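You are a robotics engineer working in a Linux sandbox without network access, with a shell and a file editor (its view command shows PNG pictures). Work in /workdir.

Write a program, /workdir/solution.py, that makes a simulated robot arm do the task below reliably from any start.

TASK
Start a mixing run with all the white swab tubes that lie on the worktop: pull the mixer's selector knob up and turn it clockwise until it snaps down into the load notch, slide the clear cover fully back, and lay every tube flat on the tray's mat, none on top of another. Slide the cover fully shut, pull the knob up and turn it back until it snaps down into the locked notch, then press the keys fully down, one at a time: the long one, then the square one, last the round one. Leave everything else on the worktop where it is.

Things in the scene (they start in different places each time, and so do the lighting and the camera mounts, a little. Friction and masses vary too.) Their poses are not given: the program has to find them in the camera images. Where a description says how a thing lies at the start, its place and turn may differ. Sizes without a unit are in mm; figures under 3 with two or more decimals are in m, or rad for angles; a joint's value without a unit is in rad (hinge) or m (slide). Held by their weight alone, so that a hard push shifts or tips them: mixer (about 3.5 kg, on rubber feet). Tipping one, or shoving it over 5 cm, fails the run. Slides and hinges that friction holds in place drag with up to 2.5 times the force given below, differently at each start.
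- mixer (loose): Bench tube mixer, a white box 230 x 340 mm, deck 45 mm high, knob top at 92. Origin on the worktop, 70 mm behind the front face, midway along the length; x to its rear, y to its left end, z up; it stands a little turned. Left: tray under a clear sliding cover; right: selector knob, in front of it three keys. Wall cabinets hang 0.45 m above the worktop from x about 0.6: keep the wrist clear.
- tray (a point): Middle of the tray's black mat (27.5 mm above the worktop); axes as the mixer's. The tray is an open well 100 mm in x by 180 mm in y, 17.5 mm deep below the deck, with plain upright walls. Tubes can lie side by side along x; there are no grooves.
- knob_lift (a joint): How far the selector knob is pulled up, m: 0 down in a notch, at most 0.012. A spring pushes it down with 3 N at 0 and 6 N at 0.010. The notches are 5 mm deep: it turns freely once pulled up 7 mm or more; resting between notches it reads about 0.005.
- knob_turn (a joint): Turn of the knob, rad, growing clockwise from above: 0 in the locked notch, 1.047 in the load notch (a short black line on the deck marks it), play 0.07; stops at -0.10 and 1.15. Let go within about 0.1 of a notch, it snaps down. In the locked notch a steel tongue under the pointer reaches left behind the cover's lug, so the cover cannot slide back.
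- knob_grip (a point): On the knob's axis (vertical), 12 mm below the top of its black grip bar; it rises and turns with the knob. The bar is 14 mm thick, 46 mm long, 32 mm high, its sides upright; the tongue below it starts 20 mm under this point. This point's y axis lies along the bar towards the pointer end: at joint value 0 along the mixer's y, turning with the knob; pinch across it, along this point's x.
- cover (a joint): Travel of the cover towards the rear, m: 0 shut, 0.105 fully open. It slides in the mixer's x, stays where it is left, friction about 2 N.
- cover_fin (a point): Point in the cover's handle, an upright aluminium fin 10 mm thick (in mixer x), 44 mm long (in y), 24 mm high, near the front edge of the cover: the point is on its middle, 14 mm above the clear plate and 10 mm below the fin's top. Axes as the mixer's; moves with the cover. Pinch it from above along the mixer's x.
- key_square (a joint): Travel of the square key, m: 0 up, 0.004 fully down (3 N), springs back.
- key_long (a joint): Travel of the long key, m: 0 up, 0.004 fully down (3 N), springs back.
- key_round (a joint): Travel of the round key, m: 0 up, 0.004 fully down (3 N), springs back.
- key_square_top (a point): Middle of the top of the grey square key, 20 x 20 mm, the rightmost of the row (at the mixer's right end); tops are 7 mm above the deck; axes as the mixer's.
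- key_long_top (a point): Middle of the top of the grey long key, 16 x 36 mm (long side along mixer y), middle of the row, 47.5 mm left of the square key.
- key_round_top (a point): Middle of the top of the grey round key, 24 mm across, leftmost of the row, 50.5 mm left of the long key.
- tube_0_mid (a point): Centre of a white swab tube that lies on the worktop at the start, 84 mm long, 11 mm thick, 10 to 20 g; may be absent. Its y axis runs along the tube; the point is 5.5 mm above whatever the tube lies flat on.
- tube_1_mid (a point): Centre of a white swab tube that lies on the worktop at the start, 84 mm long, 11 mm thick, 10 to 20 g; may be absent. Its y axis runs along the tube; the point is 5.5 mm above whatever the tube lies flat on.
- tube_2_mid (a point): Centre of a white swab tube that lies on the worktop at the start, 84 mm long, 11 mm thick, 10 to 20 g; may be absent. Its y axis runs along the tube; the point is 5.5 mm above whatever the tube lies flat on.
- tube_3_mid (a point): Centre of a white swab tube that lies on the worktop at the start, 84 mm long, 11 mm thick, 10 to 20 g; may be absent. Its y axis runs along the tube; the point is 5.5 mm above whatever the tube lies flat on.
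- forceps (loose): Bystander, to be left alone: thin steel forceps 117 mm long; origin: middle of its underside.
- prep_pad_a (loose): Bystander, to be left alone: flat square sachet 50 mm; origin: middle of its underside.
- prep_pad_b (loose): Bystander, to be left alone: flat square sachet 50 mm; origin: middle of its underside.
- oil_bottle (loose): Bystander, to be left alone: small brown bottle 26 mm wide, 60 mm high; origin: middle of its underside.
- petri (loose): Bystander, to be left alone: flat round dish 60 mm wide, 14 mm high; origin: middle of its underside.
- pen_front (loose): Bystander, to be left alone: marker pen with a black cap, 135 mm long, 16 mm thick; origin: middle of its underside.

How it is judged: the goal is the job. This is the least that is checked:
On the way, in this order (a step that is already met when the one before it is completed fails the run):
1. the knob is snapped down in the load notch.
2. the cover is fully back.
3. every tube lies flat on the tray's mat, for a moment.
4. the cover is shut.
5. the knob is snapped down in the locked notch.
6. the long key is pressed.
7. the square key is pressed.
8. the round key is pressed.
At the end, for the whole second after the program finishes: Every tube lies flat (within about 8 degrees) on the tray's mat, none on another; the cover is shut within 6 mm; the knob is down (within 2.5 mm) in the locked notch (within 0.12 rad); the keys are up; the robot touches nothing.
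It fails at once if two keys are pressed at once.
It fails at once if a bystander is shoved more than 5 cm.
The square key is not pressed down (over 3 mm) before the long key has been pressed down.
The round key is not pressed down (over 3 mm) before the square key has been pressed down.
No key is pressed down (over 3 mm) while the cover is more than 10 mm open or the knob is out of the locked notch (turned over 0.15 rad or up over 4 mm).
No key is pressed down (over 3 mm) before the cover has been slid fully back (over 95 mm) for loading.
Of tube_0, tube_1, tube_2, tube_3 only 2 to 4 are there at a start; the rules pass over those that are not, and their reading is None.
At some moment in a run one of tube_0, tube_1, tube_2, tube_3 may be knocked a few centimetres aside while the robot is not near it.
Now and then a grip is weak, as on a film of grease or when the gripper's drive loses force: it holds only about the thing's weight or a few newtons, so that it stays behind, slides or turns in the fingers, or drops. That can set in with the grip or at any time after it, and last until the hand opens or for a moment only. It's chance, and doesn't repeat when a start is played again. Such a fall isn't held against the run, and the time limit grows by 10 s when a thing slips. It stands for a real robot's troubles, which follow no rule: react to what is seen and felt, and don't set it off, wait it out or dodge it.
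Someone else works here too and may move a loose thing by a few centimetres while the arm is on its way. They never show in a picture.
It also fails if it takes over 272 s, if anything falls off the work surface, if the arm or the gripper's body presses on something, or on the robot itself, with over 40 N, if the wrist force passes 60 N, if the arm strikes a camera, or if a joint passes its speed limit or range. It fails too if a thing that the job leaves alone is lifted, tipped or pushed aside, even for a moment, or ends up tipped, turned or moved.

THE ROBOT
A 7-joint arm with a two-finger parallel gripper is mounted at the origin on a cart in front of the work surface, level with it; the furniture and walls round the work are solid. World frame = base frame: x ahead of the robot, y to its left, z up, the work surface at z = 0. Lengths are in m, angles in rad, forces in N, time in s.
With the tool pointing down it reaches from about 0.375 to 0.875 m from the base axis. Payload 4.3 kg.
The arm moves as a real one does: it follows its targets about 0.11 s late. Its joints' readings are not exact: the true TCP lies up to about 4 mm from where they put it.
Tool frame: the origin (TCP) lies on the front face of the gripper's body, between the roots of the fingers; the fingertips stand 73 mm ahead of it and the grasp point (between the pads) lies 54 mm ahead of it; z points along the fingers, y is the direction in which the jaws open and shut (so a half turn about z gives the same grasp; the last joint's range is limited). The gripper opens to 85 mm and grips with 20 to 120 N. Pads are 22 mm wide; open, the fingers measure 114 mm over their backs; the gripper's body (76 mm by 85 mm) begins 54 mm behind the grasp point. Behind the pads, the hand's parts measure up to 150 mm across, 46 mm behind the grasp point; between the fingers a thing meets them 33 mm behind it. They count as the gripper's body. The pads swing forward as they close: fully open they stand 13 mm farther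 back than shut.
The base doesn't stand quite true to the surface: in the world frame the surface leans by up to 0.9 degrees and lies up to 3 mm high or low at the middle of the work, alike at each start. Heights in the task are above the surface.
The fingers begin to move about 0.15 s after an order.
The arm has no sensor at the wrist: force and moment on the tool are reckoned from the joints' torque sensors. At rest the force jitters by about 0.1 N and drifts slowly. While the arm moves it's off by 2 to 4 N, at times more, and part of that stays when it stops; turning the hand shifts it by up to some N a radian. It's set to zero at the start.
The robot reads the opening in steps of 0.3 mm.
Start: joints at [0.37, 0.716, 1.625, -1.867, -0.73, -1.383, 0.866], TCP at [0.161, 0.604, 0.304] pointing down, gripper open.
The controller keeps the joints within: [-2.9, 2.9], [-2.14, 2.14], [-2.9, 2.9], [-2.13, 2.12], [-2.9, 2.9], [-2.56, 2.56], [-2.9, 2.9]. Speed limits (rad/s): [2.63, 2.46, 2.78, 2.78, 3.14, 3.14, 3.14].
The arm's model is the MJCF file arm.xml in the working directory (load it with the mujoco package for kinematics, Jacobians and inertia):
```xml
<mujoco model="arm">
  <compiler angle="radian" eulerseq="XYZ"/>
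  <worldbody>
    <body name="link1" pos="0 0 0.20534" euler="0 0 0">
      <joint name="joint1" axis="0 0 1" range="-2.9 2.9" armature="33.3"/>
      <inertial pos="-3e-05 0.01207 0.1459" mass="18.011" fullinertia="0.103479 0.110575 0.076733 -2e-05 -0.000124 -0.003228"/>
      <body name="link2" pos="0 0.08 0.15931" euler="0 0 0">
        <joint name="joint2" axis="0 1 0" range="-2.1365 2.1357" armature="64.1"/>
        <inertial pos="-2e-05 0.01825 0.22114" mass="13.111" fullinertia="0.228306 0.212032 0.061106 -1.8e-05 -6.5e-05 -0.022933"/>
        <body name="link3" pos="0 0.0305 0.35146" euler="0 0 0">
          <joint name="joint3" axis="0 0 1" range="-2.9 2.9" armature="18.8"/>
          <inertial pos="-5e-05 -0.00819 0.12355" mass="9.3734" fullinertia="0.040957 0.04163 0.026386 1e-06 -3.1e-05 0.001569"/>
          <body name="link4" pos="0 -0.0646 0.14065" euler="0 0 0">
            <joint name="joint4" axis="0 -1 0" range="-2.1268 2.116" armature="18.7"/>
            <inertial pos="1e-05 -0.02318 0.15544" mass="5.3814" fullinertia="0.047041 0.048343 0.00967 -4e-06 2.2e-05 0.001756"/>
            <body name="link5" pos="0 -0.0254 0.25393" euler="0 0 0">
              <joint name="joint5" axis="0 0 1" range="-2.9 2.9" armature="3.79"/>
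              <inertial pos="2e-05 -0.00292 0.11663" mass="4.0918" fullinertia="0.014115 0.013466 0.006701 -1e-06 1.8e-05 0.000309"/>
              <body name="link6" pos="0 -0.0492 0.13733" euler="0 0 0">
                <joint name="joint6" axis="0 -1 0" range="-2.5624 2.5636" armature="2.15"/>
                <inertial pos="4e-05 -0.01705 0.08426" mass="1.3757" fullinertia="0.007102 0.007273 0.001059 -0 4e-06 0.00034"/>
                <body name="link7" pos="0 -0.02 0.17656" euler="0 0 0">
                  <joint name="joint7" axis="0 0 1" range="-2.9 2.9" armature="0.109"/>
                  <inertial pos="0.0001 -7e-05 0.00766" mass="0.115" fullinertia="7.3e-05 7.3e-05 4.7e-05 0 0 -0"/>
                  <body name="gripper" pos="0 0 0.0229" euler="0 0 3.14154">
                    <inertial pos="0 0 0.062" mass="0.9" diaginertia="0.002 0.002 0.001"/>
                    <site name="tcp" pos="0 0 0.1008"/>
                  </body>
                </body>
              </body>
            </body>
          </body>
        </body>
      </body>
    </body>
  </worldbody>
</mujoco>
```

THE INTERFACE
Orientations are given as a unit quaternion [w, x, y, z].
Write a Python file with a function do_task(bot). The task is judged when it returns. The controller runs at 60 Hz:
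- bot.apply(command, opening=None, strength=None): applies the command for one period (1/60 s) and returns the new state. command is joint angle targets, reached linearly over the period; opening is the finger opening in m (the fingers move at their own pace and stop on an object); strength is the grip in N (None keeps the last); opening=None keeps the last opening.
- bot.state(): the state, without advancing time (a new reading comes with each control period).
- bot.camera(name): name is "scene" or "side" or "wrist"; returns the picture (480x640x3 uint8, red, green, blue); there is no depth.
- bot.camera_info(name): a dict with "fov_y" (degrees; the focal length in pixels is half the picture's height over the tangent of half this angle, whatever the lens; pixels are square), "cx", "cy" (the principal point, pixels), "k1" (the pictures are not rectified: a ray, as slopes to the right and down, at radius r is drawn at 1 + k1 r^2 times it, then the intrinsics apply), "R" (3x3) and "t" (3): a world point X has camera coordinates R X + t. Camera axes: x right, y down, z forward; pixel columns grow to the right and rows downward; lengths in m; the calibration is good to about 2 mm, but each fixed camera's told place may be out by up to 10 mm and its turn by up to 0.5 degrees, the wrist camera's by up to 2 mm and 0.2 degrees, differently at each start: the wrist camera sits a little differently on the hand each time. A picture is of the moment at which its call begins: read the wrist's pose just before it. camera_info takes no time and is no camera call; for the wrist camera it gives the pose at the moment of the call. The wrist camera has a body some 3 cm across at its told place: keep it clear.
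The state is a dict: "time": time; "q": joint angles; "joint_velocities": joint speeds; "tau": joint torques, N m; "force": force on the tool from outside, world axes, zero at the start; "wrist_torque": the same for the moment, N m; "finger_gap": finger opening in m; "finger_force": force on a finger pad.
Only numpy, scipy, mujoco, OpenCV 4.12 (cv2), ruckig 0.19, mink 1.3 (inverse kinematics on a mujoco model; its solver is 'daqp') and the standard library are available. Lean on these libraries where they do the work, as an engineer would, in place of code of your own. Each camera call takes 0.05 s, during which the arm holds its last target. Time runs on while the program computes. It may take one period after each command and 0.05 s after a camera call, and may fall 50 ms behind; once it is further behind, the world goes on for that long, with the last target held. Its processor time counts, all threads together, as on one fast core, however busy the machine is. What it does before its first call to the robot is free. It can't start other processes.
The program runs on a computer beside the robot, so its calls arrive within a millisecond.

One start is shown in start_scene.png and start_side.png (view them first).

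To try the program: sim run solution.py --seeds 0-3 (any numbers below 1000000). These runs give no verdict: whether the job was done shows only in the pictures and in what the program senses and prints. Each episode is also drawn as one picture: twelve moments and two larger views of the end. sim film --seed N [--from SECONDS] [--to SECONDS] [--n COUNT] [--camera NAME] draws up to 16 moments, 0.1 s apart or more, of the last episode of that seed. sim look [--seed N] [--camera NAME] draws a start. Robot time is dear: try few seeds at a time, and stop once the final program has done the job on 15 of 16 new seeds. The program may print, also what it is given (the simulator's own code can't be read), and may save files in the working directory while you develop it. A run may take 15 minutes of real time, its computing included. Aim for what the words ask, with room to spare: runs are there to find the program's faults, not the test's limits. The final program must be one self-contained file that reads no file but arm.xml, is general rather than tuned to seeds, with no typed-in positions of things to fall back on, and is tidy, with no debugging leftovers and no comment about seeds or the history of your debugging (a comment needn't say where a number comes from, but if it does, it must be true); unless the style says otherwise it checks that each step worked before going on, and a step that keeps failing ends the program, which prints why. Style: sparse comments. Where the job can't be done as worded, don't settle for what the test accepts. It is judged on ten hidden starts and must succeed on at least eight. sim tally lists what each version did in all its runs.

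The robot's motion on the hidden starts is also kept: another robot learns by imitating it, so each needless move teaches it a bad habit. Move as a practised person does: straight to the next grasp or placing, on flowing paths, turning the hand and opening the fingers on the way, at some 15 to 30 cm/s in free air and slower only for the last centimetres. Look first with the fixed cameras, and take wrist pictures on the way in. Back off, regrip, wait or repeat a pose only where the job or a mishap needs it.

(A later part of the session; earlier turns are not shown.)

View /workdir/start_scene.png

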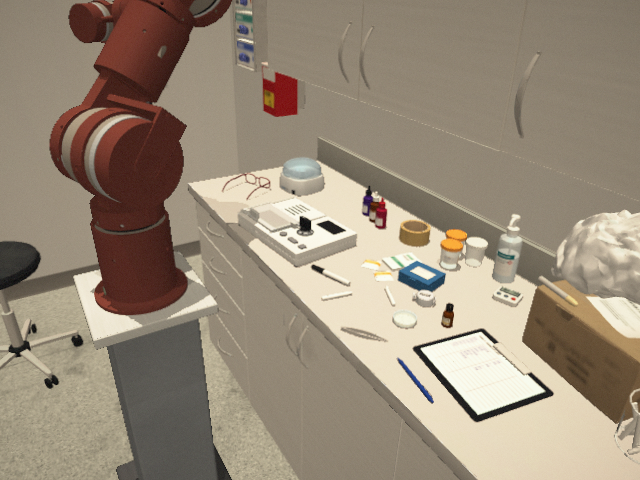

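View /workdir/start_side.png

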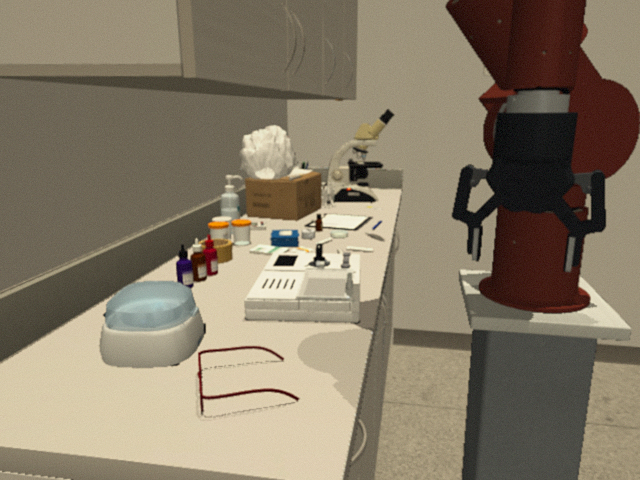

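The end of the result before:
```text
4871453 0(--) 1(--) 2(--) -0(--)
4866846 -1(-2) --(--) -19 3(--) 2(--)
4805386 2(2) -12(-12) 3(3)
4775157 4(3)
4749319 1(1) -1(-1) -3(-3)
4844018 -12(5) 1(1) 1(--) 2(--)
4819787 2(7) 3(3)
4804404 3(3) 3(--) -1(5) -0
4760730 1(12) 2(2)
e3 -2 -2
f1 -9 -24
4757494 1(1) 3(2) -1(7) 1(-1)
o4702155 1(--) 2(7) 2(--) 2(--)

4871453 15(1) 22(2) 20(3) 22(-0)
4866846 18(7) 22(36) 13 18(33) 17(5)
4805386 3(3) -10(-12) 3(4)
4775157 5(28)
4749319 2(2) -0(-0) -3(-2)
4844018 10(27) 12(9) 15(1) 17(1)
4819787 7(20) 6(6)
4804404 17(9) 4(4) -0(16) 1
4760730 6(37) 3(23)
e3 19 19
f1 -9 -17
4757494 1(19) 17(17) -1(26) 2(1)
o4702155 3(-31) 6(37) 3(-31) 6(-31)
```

```bash
cd /workdir && wc -l solution.py && cat -n solution.py | sed -n 1,420p
```

```bash
cd /workdir && cat -n solution.py | sed -n 420,820p
```

```bash
cd /workdir && cat -n solution.py | sed -n 820,1300p
```

```text
1215 solution.py
     1	"""Load the swab tubes into the bench mixer and start it."""
     2	from dataclasses import dataclass
     3	from itertools import product
     4	
     5	import cv2
     6	import mink
     7	import mujoco
     8	import numpy as np
     9	import ruckig
    10	from scipy.spatial.transform import Rotation
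    11	
    12	cv2.setNumThreads(1)
    13	
    14	# Hand and motion. Hand positions are those of the pinch point, TIP behind the shut fingertips.
    15	DT = 1 / 60
    16	PINCH, TIP, PINCH_TO_WRIST = 0.0663, 0.010, 0.366
    17	SPEED_LIMITS = np.array([2.63, 2.46, 2.78, 2.78, 3.14, 3.14, 3.14])
    18	INERTIA_LEAD = 0.004
    19	FRICTION = np.array([3.0, 2.4, 2.4, 3.8, 2.8, 2.6, 0.0]) * 1e-3
    20	FAST, NEAR = 0.28, 0.14
    21	YAW_RANGE = (-1.9, 1.3)
    22	
    23	# The mixer, in its own frame.
    24	BODY = (-0.070, 0.160, -0.170, 0.170)
    25	TRAY = (-0.050, 0.0485, -0.020, 0.160)
    26	OPEN_COVER = (0.0485, 0.160, -0.020, 0.170)
    27	DECK, MAT, COVER_TOP, KNOB_TOP, KEY_TOP = 0.045, 0.0275, 0.052, 0.092, 0.052
    28	KNOB = np.array([0.030, -0.075, 0.080])
    29	LOCKED, LOAD = 0.0, 1.047
    30	FIN = np.array([-0.0465, 0.095, 0.069])
    31	COVER_FRONT = -0.0565
    32	COVER_TRAVEL, KEY_TRAVEL = 0.105, 0.004
    33	KEYS = {"long": (-0.0355, -0.1025), "square": (-0.0355, -0.150), "round": (-0.0355, -0.052)}
    34	CARRY = 0.125
    35	
    36	TUBE_LENGTH, TUBE_RADIUS, MOST_TUBES = 0.084, 0.0055, 4
    37	REACH = (0.355, 0.64, -0.60, 0.50)
    38	TUBE_OPENING, TIGHT_OPENING = 0.023, 0.015
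    39	TIP_CLEARANCE, FINGER_ROOM = 0.0024, 0.021
    40	LOW_THING, TALL_THING = 0.014, 0.060
    41	WORKTOP_SLOPE = np.array([-0.003, -0.002])
    42	UP = np.array([0.0, 0.0, 1.0])
    43	
    44	
    45	class Failure(Exception):
    46	    """A step that could not be done."""
    47	
    48	
    49	def rz(angle):
    50	    c, s = np.cos(angle), np.sin(angle)
    51	    return np.array([[c, -s, 0], [s, c, 0], [0, 0, 1]])
    52	
    53	
    54	def soft_ramp(x, width):
    55	    return width * np.logaddexp(0, x / width)
    56	
    57	
    58	def apart(a, b):
    59	    return float(np.hypot(a[0] - b[0], a[1] - b[1]))
    60	
    61	
    62	def holds_tube(gap):
    63	    return 0.007 < gap < 0.0135
    64	
    65	
    66	def outside(points, box):
    67	    """Signed distance of points from a box in the plane."""
    68	    x, y = points[..., 0], points[..., 1]
    69	    return np.maximum(np.maximum(box[0] - x, x - box[1]), np.maximum(box[2] - y, y - box[3]))
    70	
    71	
    72	@dataclass(eq=False)
    73	class Frame:
    74	    p: np.ndarray
    75	    yaw: float
    76	
    77	    def world(self, points):
    78	        return np.asarray(points) @ rz(self.yaw).T + self.p
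    79	
    80	    def local(self, points):
    81	        return (np.asarray(points) - self.p) @ rz(self.yaw)
    82	
    83	    def grid(self, half_x, half_y, step):
    84	        """World points of a level raster: columns run along x, rows along y."""
    85	        x, y = (np.arange(-round(h / step), round(h / step) + 1) * step for h in (half_x, half_y))
    86	        axes = rz(self.yaw)
    87	        return self.p + x[None, :, None] * axes[:, 0] + y[:, None, None] * axes[:, 1]
    88	
    89	    def spine(self):
    90	        """Points along a tube that lies on this frame's x axis."""
    91	        return self.world(np.outer(np.linspace(-0.5, 0.5, 15) * TUBE_LENGTH, [1, 0, 0]))
    92	
    93	
    94	# ---------------------------------------------------------------- motion
    95	
    96	def hand_axes(yaw, lean):
    97	    return Rotation.from_rotvec([-lean[1], lean[0], 0]).as_matrix() @ rz(yaw) @ np.diag([1, -1, -1])
    98	
    99	
   100	class Arm:
   101	    """Moves the hand by overlapping straight strokes, which add up to rounded paths.
   102	
   103	    A pose is x, y, z, yaw, the wrist's lean towards x and y, and an offset of the elbow.
   104	    """
   105	
   106	    def __init__(self, bot):
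   107	        self.bot, self.state = bot, bot.state()
   108	        self.model = mujoco.MjModel.from_xml_path("arm.xml")
   109	        self.data = mujoco.MjData(self.model)
   110	        self.config = mink.Configuration(self.model, np.array(self.state["q"]))
   111	        self.hand_task = mink.FrameTask("tcp", "site", 1.0, 0.5)
   112	        self.elbow_task = mink.PostureTask(self.model, 0.03 * np.eye(7)[2])
   113	        self.limits = [
   114	            mink.ConfigurationLimit(self.model, gain=0.2, min_distance_from_limits=0.03),
   115	            mink.VelocityLimit(self.model, {f"joint{i + 1}": 0.75 * v for i, v in enumerate(SPEED_LIMITS)})]
   116	        p, axes = self.hand()
   117	        yaw = np.arctan2(axes[1, 0], axes[0, 0])
   118	        self.goal = np.r_[p, yaw, -axes[:2, 2], self.state["q"][2] - self.elbow(p)]
   119	        self.pose, self.strokes, self.clock = self.goal.copy(), [], 0.0
   120	        self.opening = self.strength = self.drift = None
   121	        self.friction, self.absorbed = np.zeros((2, 7))
   122	        self.touching, self.behind = False, 0.0
   123	
   124	    @staticmethod
   125	    def elbow(p):
   126	        """Joint 3: aside for near points, where joint 4 would run out of range, and on the right
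   127	        such that the wrist's housing does not point at the cabinets."""
   128	        nearness = np.exp(-((max(np.hypot(p[0], p[1]), 0.33) - 0.33) / 0.19) ** 2)
   129	        return 0.4 - 1.2 * nearness + 1.3 * soft_ramp(-p[1] - 0.2, 0.06)
   130	
   131	    @staticmethod
   132	    def cabinet_lean(p, wish=0.0):
   133	        """How much more than `wish` the wrist must lean towards the base to clear the wall cabinets.
   134	
   135	        It changes evenly with height, as the joints would lag behind a sharp bend.
   136	        """
   137	        reach = np.array([0.54, 0.48 - 0.03 * (1 - np.tanh((p[1] + 0.08) / 0.1)) / 2])
   138	        leans = soft_ramp(np.arcsin(np.clip((p[0] - reach) / PINCH_TO_WRIST, -0.7, 0.7)) - wish, 0.016)
   139	        return np.interp(p[2], [TIP, CARRY], leans)
   140	
   141	    def hand(self):
   142	        self.data.qpos[:] = self.state["q"]
   143	        mujoco.mj_kinematics(self.model, self.data)
   144	        axes = self.data.site_xmat[0].reshape(3, 3).copy()
   145	        return self.data.site_xpos[0] + PINCH * axes[:, 2], axes
   146	
   147	    @property
   148	    def p(self):
   149	        return self.hand()[0]
   150	
   151	    @property
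   152	    def gap(self):
   153	        return self.state["finger_gap"]
   154	
   155	    @property
   156	    def force(self):
   157	        return np.asarray(self.state["force"])
   158	
   159	    @property
   160	    def time_left(self):
   161	        return max([start + path.duration - self.clock for start, path, _ in self.strokes], default=0.0)
   162	
   163	    def move(self, p=None, yaw=None, lean=None, speed=FAST):
   164	        """Begins a stroke to a new goal, on top of those under way."""
   165	        goal = self.goal.copy()
   166	        for part, value in ((slice(0, 3), p), (3, yaw), (slice(4, 6), lean), (6, 0.0)):
   167	            if value is not None:
   168	                goal[part] = value
   169	        d, self.goal = goal - self.goal, goal
   170	        length = max(np.linalg.norm(d[:3]), 0.19 * abs(d[3]), 0.5 * np.linalg.norm(d[4:6]), 0.3 * abs(d[6]))
   171	        if length > 1e-5:
   172	            ask, path = ruckig.InputParameter(1), ruckig.Trajectory(1)
   173	            ask.current_position, ask.target_position = [-length], [0.0]
   174	            ask.max_velocity, ask.max_acceleration, ask.max_jerk = [speed], [min(0.7, 0.1 + 2.2 * speed)], [3.0]
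   175	            ruckig.Ruckig(1).calculate(ask, path)
   176	            self.strokes.append((self.clock, path, d / length))
   177	
   178	    def step(self, pace=1.0):
   179	        pace, self.behind = pace + self.behind, 0.0
   180	        self.clock += pace * DT
   181	        self.strokes = [s for s in self.strokes if self.clock < s[0] + s[1].duration]
   182	        if self.drift:
   183	            self.goal[:3] += self.drift() * DT
   184	        self.pose, lead = self.goal.copy(), np.zeros(3)
   185	        for start, path, d in self.strokes:
   186	            (distance,), _, (acceleration,) = path.at_time(self.clock - start)
   187	            self.pose += distance * d
   188	            lead += INERTIA_LEAD * min(pace, 1) * acceleration * d[:3]
   189	        p, (yaw, lean_x, lean_y, elbow) = self.pose[:3] + lead, self.pose[3:]
   190	        axes = hand_axes(yaw, (lean_x - self.cabinet_lean(self.pose, -lean_x), lean_y))
   191	        self.hand_task.set_target(
   192	            mink.SE3.from_rotation_and_translation(mink.SO3.from_matrix(axes), p - PINCH * axes[:, 2]))
   193	        self.elbow_task.set_target(np.full(7, self.elbow(self.pose) + elbow))
   194	        span = max(pace, 1) * DT
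   195	        rates = mink.solve_ik(self.config, [self.hand_task, self.elbow_task], span, "daqp", 1e-6, limits=self.limits)
   196	        self.config.integrate_inplace(rates, span)
   197	        self.state = self.bot.apply(self.config.q + self.friction_lead(rates, span), self.opening, self.strength)
   198	
   199	    def friction_lead(self, rates, span):
   200	        """Makes up for joint friction until the servos have done so, which they do only at low speed."""
   201	        self.friction += (FRICTION * np.sign(rates) - self.friction) * (1 - np.exp(-abs(rates) * span / 0.001))
   202	        if self.touching:
   203	            self.absorbed = self.friction.copy()
   204	        elif abs(rates).max() < 0.4:
   205	            self.absorbed += (self.friction - self.absorbed) * span / 0.15
   206	        return self.friction - self.absorbed
   207	
   208	    def bridge_picture(self):
   209	        """The target is held for three periods during a picture: half is gone ahead, half caught up."""
   210	        if self.strokes:
   211	            self.step(2.5)
   212	            self.behind = 1.5
   213	
   214	    def run(self, left=0.0, until=None):
   215	        """Follows the strokes until `left` seconds of them remain; True if `until` came first."""
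   216	        while self.time_left > left:
   217	            self.step()
   218	            if until and until():
   219	                return True
   220	            if np.linalg.norm(self.force) > 35 and not self.touching:
   221	                self.stop()
   222	                raise Failure("the hand ran into something")
   223	        return False
   224	
   225	    def wait(self, seconds, until=None):
   226	        for _ in range(round(seconds / DT)):
   227	            self.step()
   228	            if until and until():
   229	                return True
   230	        return False
   231	
   232	    def stop(self):
   233	        """Stays where the hand really is."""
   234	        self.goal, self.strokes, self.touching = np.r_[self.p, self.pose[3:]], [], True
   235	
   236	    def brake(self):
   237	        for pace in np.linspace(1, 0, 15):
   238	            self.step(pace)
   239	        self.goal, self.strokes = self.pose.copy(), []
   240	
   241	    def lower(self, p, limit=8):
   242	        """Comes down to p; stops and returns False if something resists with `limit` newtons."""
   243	        start = self.force[2]
   244	        self.move(p, speed=NEAR)
   245	        blocked = self.run(0.05, lambda: self.force[2] - start > limit)
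   246	        if blocked:
   247	            self.stop()
   248	            self.goal[2] += 0.001
   249	        return not blocked
   250	
   251	    def push(self, p, direction, limit, creep, beyond):
   252	        """Moves almost to p and creeps on; True once resisted by `limit` newtons more than on the way."""
   253	        history = []
   254	
   255	        def excess():
   256	            history.append(-self.force @ direction)
   257	            return history[-1] - max(np.median(history[-60:]), -4)
   258	
   259	        self.move(p - 0.0035 * direction, speed=NEAR)
   260	        hit = self.run(0.3, lambda: excess() > limit + 7)
   261	        if not hit:
   262	            self.touching = True
   263	            self.move(p + beyond * direction, speed=creep)
   264	            hit = self.run(0, lambda: excess() > limit) or self.wait(0.2, lambda: excess() > limit)
   265	        if hit:
   266	            self.stop()
   267	        return hit
   268	
   269	    def grip(self, strength, meanwhile=None):
   270	        self.opening, self.strength = 0.0, strength
   271	        gaps = [self.gap]
   272	
   273	        def still():
   274	            gaps.append(self.gap)
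   275	            return len(gaps) > 4 and gaps[0] - gaps[-1] > 0.002 and gaps[-4] - gaps[-1] < 4e-4
   276	
   277	        self.step()
   278	        if meanwhile:
   279	            meanwhile()
   280	        self.wait(1.0, still)
   281	        return self.gap
   282	
   283	    def release(self, opening, meanwhile=None):
   284	        clear = min(self.gap + 0.004, opening - 0.001)
   285	        self.opening = opening
   286	        self.step()
   287	        if meanwhile:
   288	            meanwhile()
   289	        self.wait(0.8, lambda: self.gap > clear)
   290	
   291	
   292	# ---------------------------------------------------------------- pictures
   293	
   294	class View:
   295	    """A picture with its calibration; `free` marks the pixels that the hand does not hide."""
   296	
   297	    def __init__(self, image, info, gap=None, shift=(0, 0, 0)):
   298	        self.image, self.axes, self.k1 = image, np.asarray(info["R"]), info["k1"]
   299	        self.focal = 240 / np.tan(np.radians(info["fov_y"]) / 2)
   300	        self.centre = np.array([info["cx"], info["cy"]])
   301	        self.eye = -self.axes.T @ (np.asarray(info["t"]) + shift)
   302	        self.far = gap is None
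   303	        self.shade = logarithm(cv2.cvtColor(image, cv2.COLOR_RGB2GRAY))
   304	        self.free = np.zeros(self.shade.shape, np.uint8)
   305	        self.free[2:-2, 2:-2] = 1
   306	        if not self.far:
   307	            h, top = 1300 * gap, 285 + 2000 * gap ** 2
   308	            finger = [(h - 8, top), (h + 28, top), (h + 62, top + 45), (h + 135, top + 55),
   309	                      (330, 440 - 0.8 * h), (330, 480), (0, 480), (0, 405), (h - 8, 405)]
   310	            for side in (-1, 1):
   311	                cv2.fillPoly(self.free, [np.int32([(325 + side * u, v) for u, v in finger])], 0)
   312	            if holds_tube(gap):
   313	                self.free[150:, 304:347] = 0
   314	
   315	    def project(self, points):
   316	        c = ((points - self.eye) @ self.axes.T).astype(np.float32)
   317	        depth = np.maximum(c[..., 2], 1e-3)
   318	        x, y = c[..., 0] / depth, c[..., 1] / depth
   319	        scale = float(self.focal) * (1 + float(self.k1) * np.minimum(x * x + y * y, 3))
   320	        return x * scale + float(self.centre[0]), y * scale + float(self.centre[1])
   321	
   322	    def sample(self, points, image):
   323	        u, v = self.project(points)
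   324	        return cv2.remap(image, u, v, cv2.INTER_LINEAR), cv2.remap(self.free, u, v, cv2.INTER_NEAREST) > 0
   325	
   326	
   327	def logarithm(pixels):
   328	    return np.log(pixels.astype(np.float32) + 12)
   329	
   330	
   331	def mount_error(view):
   332	    """Offset of the wrist camera from its told place, from where it sees the open fingertips."""
   333	    def edge(profile, places):
   334	        rise = np.diff(profile)
   335	        k = 1 + rise[1:-1].argmax()
   336	        return np.average((places[k - 1:k + 2] + places[k:k + 3]) / 2, weights=np.maximum(rise[k - 1:k + 2], 1e-6))
   337	
   338	    tips, rows = [], np.arange(322, 292, -1)
   339	    for inward, column in ((1, 212), (-1, 437)):
   340	        columns = column + inward * np.arange(-13, 14)
   341	        u = edge(view.shade[338:352, columns].mean(0), columns)
   342	        tips.append((u, edge(view.shade[rows][:, round(u) - inward * np.arange(5, 11)].mean(1), rows)))
   343	    nominal_pixel, nominal_span, nominal_depth = np.array([324.9, 301.0]), 224.5, 0.141
   344	    depth = nominal_depth * nominal_span / (tips[1][0] - tips[0][0])
   345	    seen = np.r_[(np.mean(tips, 0) - view.centre) / view.focal, 1] * depth
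   346	    return np.clip(seen - np.r_[(nominal_pixel - view.centre) / view.focal, 1] * nominal_depth, -0.005, 0.005)
   347	
   348	
   349	# ---------------------------------------------------------------- the mixer
   350	
   351	def box_edges(x, y, size_x, size_y, z):
   352	    """Points on the outline of a dark rectangle, each with its outward normal."""
   353	    along_x = np.linspace(-1, 1, max(int(size_x / 0.004), 3)) * max(size_x / 2 - 0.003, 0)
   354	    along_y = np.linspace(-1, 1, int(size_y / 0.005)) * (size_y / 2 - 0.003)
   355	    return np.array([(x + s * size_x / 2, y + v, z, s, 0, 0) for s in (-1, 1) for v in along_y]
   356	                    + [(x + u, y + s * size_y / 2, z, 0, s, 0) for s in (-1, 1) for u in along_x])
   357	
   358	
   359	def arc_edges(x, y, radius, z, half_angle=np.pi):
   360	    a = np.arange(-half_angle, half_angle, 0.004 / radius)
   361	    return np.c_[x + radius * np.cos(a), y + radius * np.sin(a), np.full(len(a), z), np.cos(a), np.sin(a), 0 * a]
   362	
   363	
   364	KEY_EDGES = np.vstack([box_edges(*KEYS["long"], 0.0166, 0.0366, KEY_TOP),
   365	                       box_edges(*KEYS["square"], 0.0206, 0.0206, KEY_TOP),
   366	                       arc_edges(*KEYS["round"], 0.0123, KEY_TOP)])
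   367	# Keys, display, dial and vents.
   368	DECK_EDGES = np.vstack(
   369	    [KEY_EDGES, box_edges(0.115, -0.0957, 0.0503, 0.0903, 0.0455), arc_edges(0.0297, -0.0755, 0.027, 0.046, 0.9)]
   370	    + [box_edges(0.075 + 0.015 * i, 0.0748, 0.0046, 0.0606, 0.0457) for i in range(5)])
   371	
   372	
   373	def mixer_edges(view, frame, cover_open):
   374	    """The deck's dark marks and, if it is uncovered, the mat's outline as this view sees it."""
   375	    if not cover_open:
   376	        return DECK_EDGES
   377	    mat = box_edges(0, 0.070, 0.100, 0.180, MAT)
   378	    mat = mat[(mat[:, 3] < 1) & (mat[:, 4] > -1)]
   379	    behind_rim = ((frame.local(view.eye) - mat[:, :3]) * mat[:, 3:]).sum(1) > 0
   380	    mat[behind_rim, 2] = DECK
   381	    return np.vstack([DECK_EDGES, mat])
   382	
   383	
   384	def search_mixer(view, guess, reach, turn, cover_open=False):
   385	    """Coarse pose: the shift and turn at which the mixer's edges best match the picture's."""
   386	    step = 0.003 if view.far else 0.002
   387	    edges, n = mixer_edges(view, guess, cover_open), round(reach / step)
   388	    middle = np.array([0.04, 0.0, DECK])
   389	    shade, free = view.sample(Frame(guess.world(middle), guess.yaw).grid(0.15 + reach, 0.21 + reach, step), view.shade)
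   390	    free = cv2.erode(free.astype(np.uint8), np.ones((3, 3)))
   391	    shade = cv2.GaussianBlur(shade, (3, 3), 0)
   392	    gx, gy = (cv2.Sobel(shade, cv2.CV_32F, *d, ksize=1) for d in ((1, 0), (0, 1)))
   393	    weight = free / (np.hypot(gx, gy) + 0.15)
   394	    gx, gy = (np.lib.stride_tricks.sliding_window_view(g * weight, (2 * n + 1, 2 * n + 1)) for g in (gx, gy))
   395	    eye = guess.local(view.eye) - middle
   396	    best = (-np.inf, guess)
   397	    for angle in np.arange(-round(turn / 0.025), round(turn / 0.025) + 1) * 0.025:
   398	        points, normals = (edges[:, :3] - middle) @ rz(angle).T, (edges[:, 3:] @ rz(angle).T).astype(np.float32)
   399	        points = eye + (points - eye) * (eye[2] / (eye[2] - points[:, 2:]))
   400	        c, r = (np.round(points[:, :2] / step).astype(int) + np.array(shade.shape[::-1]) // 2 - n).T
   401	        r, c = np.clip(r, 0, gx.shape[0] - 1), np.clip(c, 0, gx.shape[1] - 1)
   402	        score = np.tensordot(normals[:, 0], gx[r, c], 1) + np.tensordot(normals[:, 1], gy[r, c], 1)
   403	        i, j = np.unravel_index(score.argmax(), score.shape)
   404	        if score[i, j] > best[0]:
   405	            centre = guess.world(middle + [(j - n) * step, (i - n) * step, 0])
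   406	            best = (score[i, j], Frame(centre - rz(guess.yaw + angle) @ middle, guess.yaw + angle))
   407	    return best[1], best[0] / len(edges)
   408	
   409	
   410	def fit_mixer(view, frame, cover_open):
   411	    """Fine pose from the edges near where `frame` puts them; None if too few of them agree."""
   412	    edges, height = mixer_edges(view, frame, cover_open), frame.p[2]
   413	    for reach in (0.005, 0.003, 0.002):
   414	        offsets = np.linspace(-reach, reach, 21)
   415	        points, normals = frame.world(edges[:, :3]), edges[:, 3:] @ rz(frame.yaw).T
   416	        shade, free = view.sample(points[:, None] + offsets[:, None] * normals[:, None], view.shade)
   417	        rise = np.maximum(shade[:, 2:] - shade[:, :-2], 0)
   418	        rise *= abs(offsets[1:-1] - offsets[1:-1][rise.argmax(1), None]) < 0.0011
   419	        miss, seen = rise @ offsets[1:-1] / (rise.sum(1) + 1e-6), free.all(1)
   420	        sharp, rays = seen & (rise.sum(1) > 0.12), points - view.eye
```

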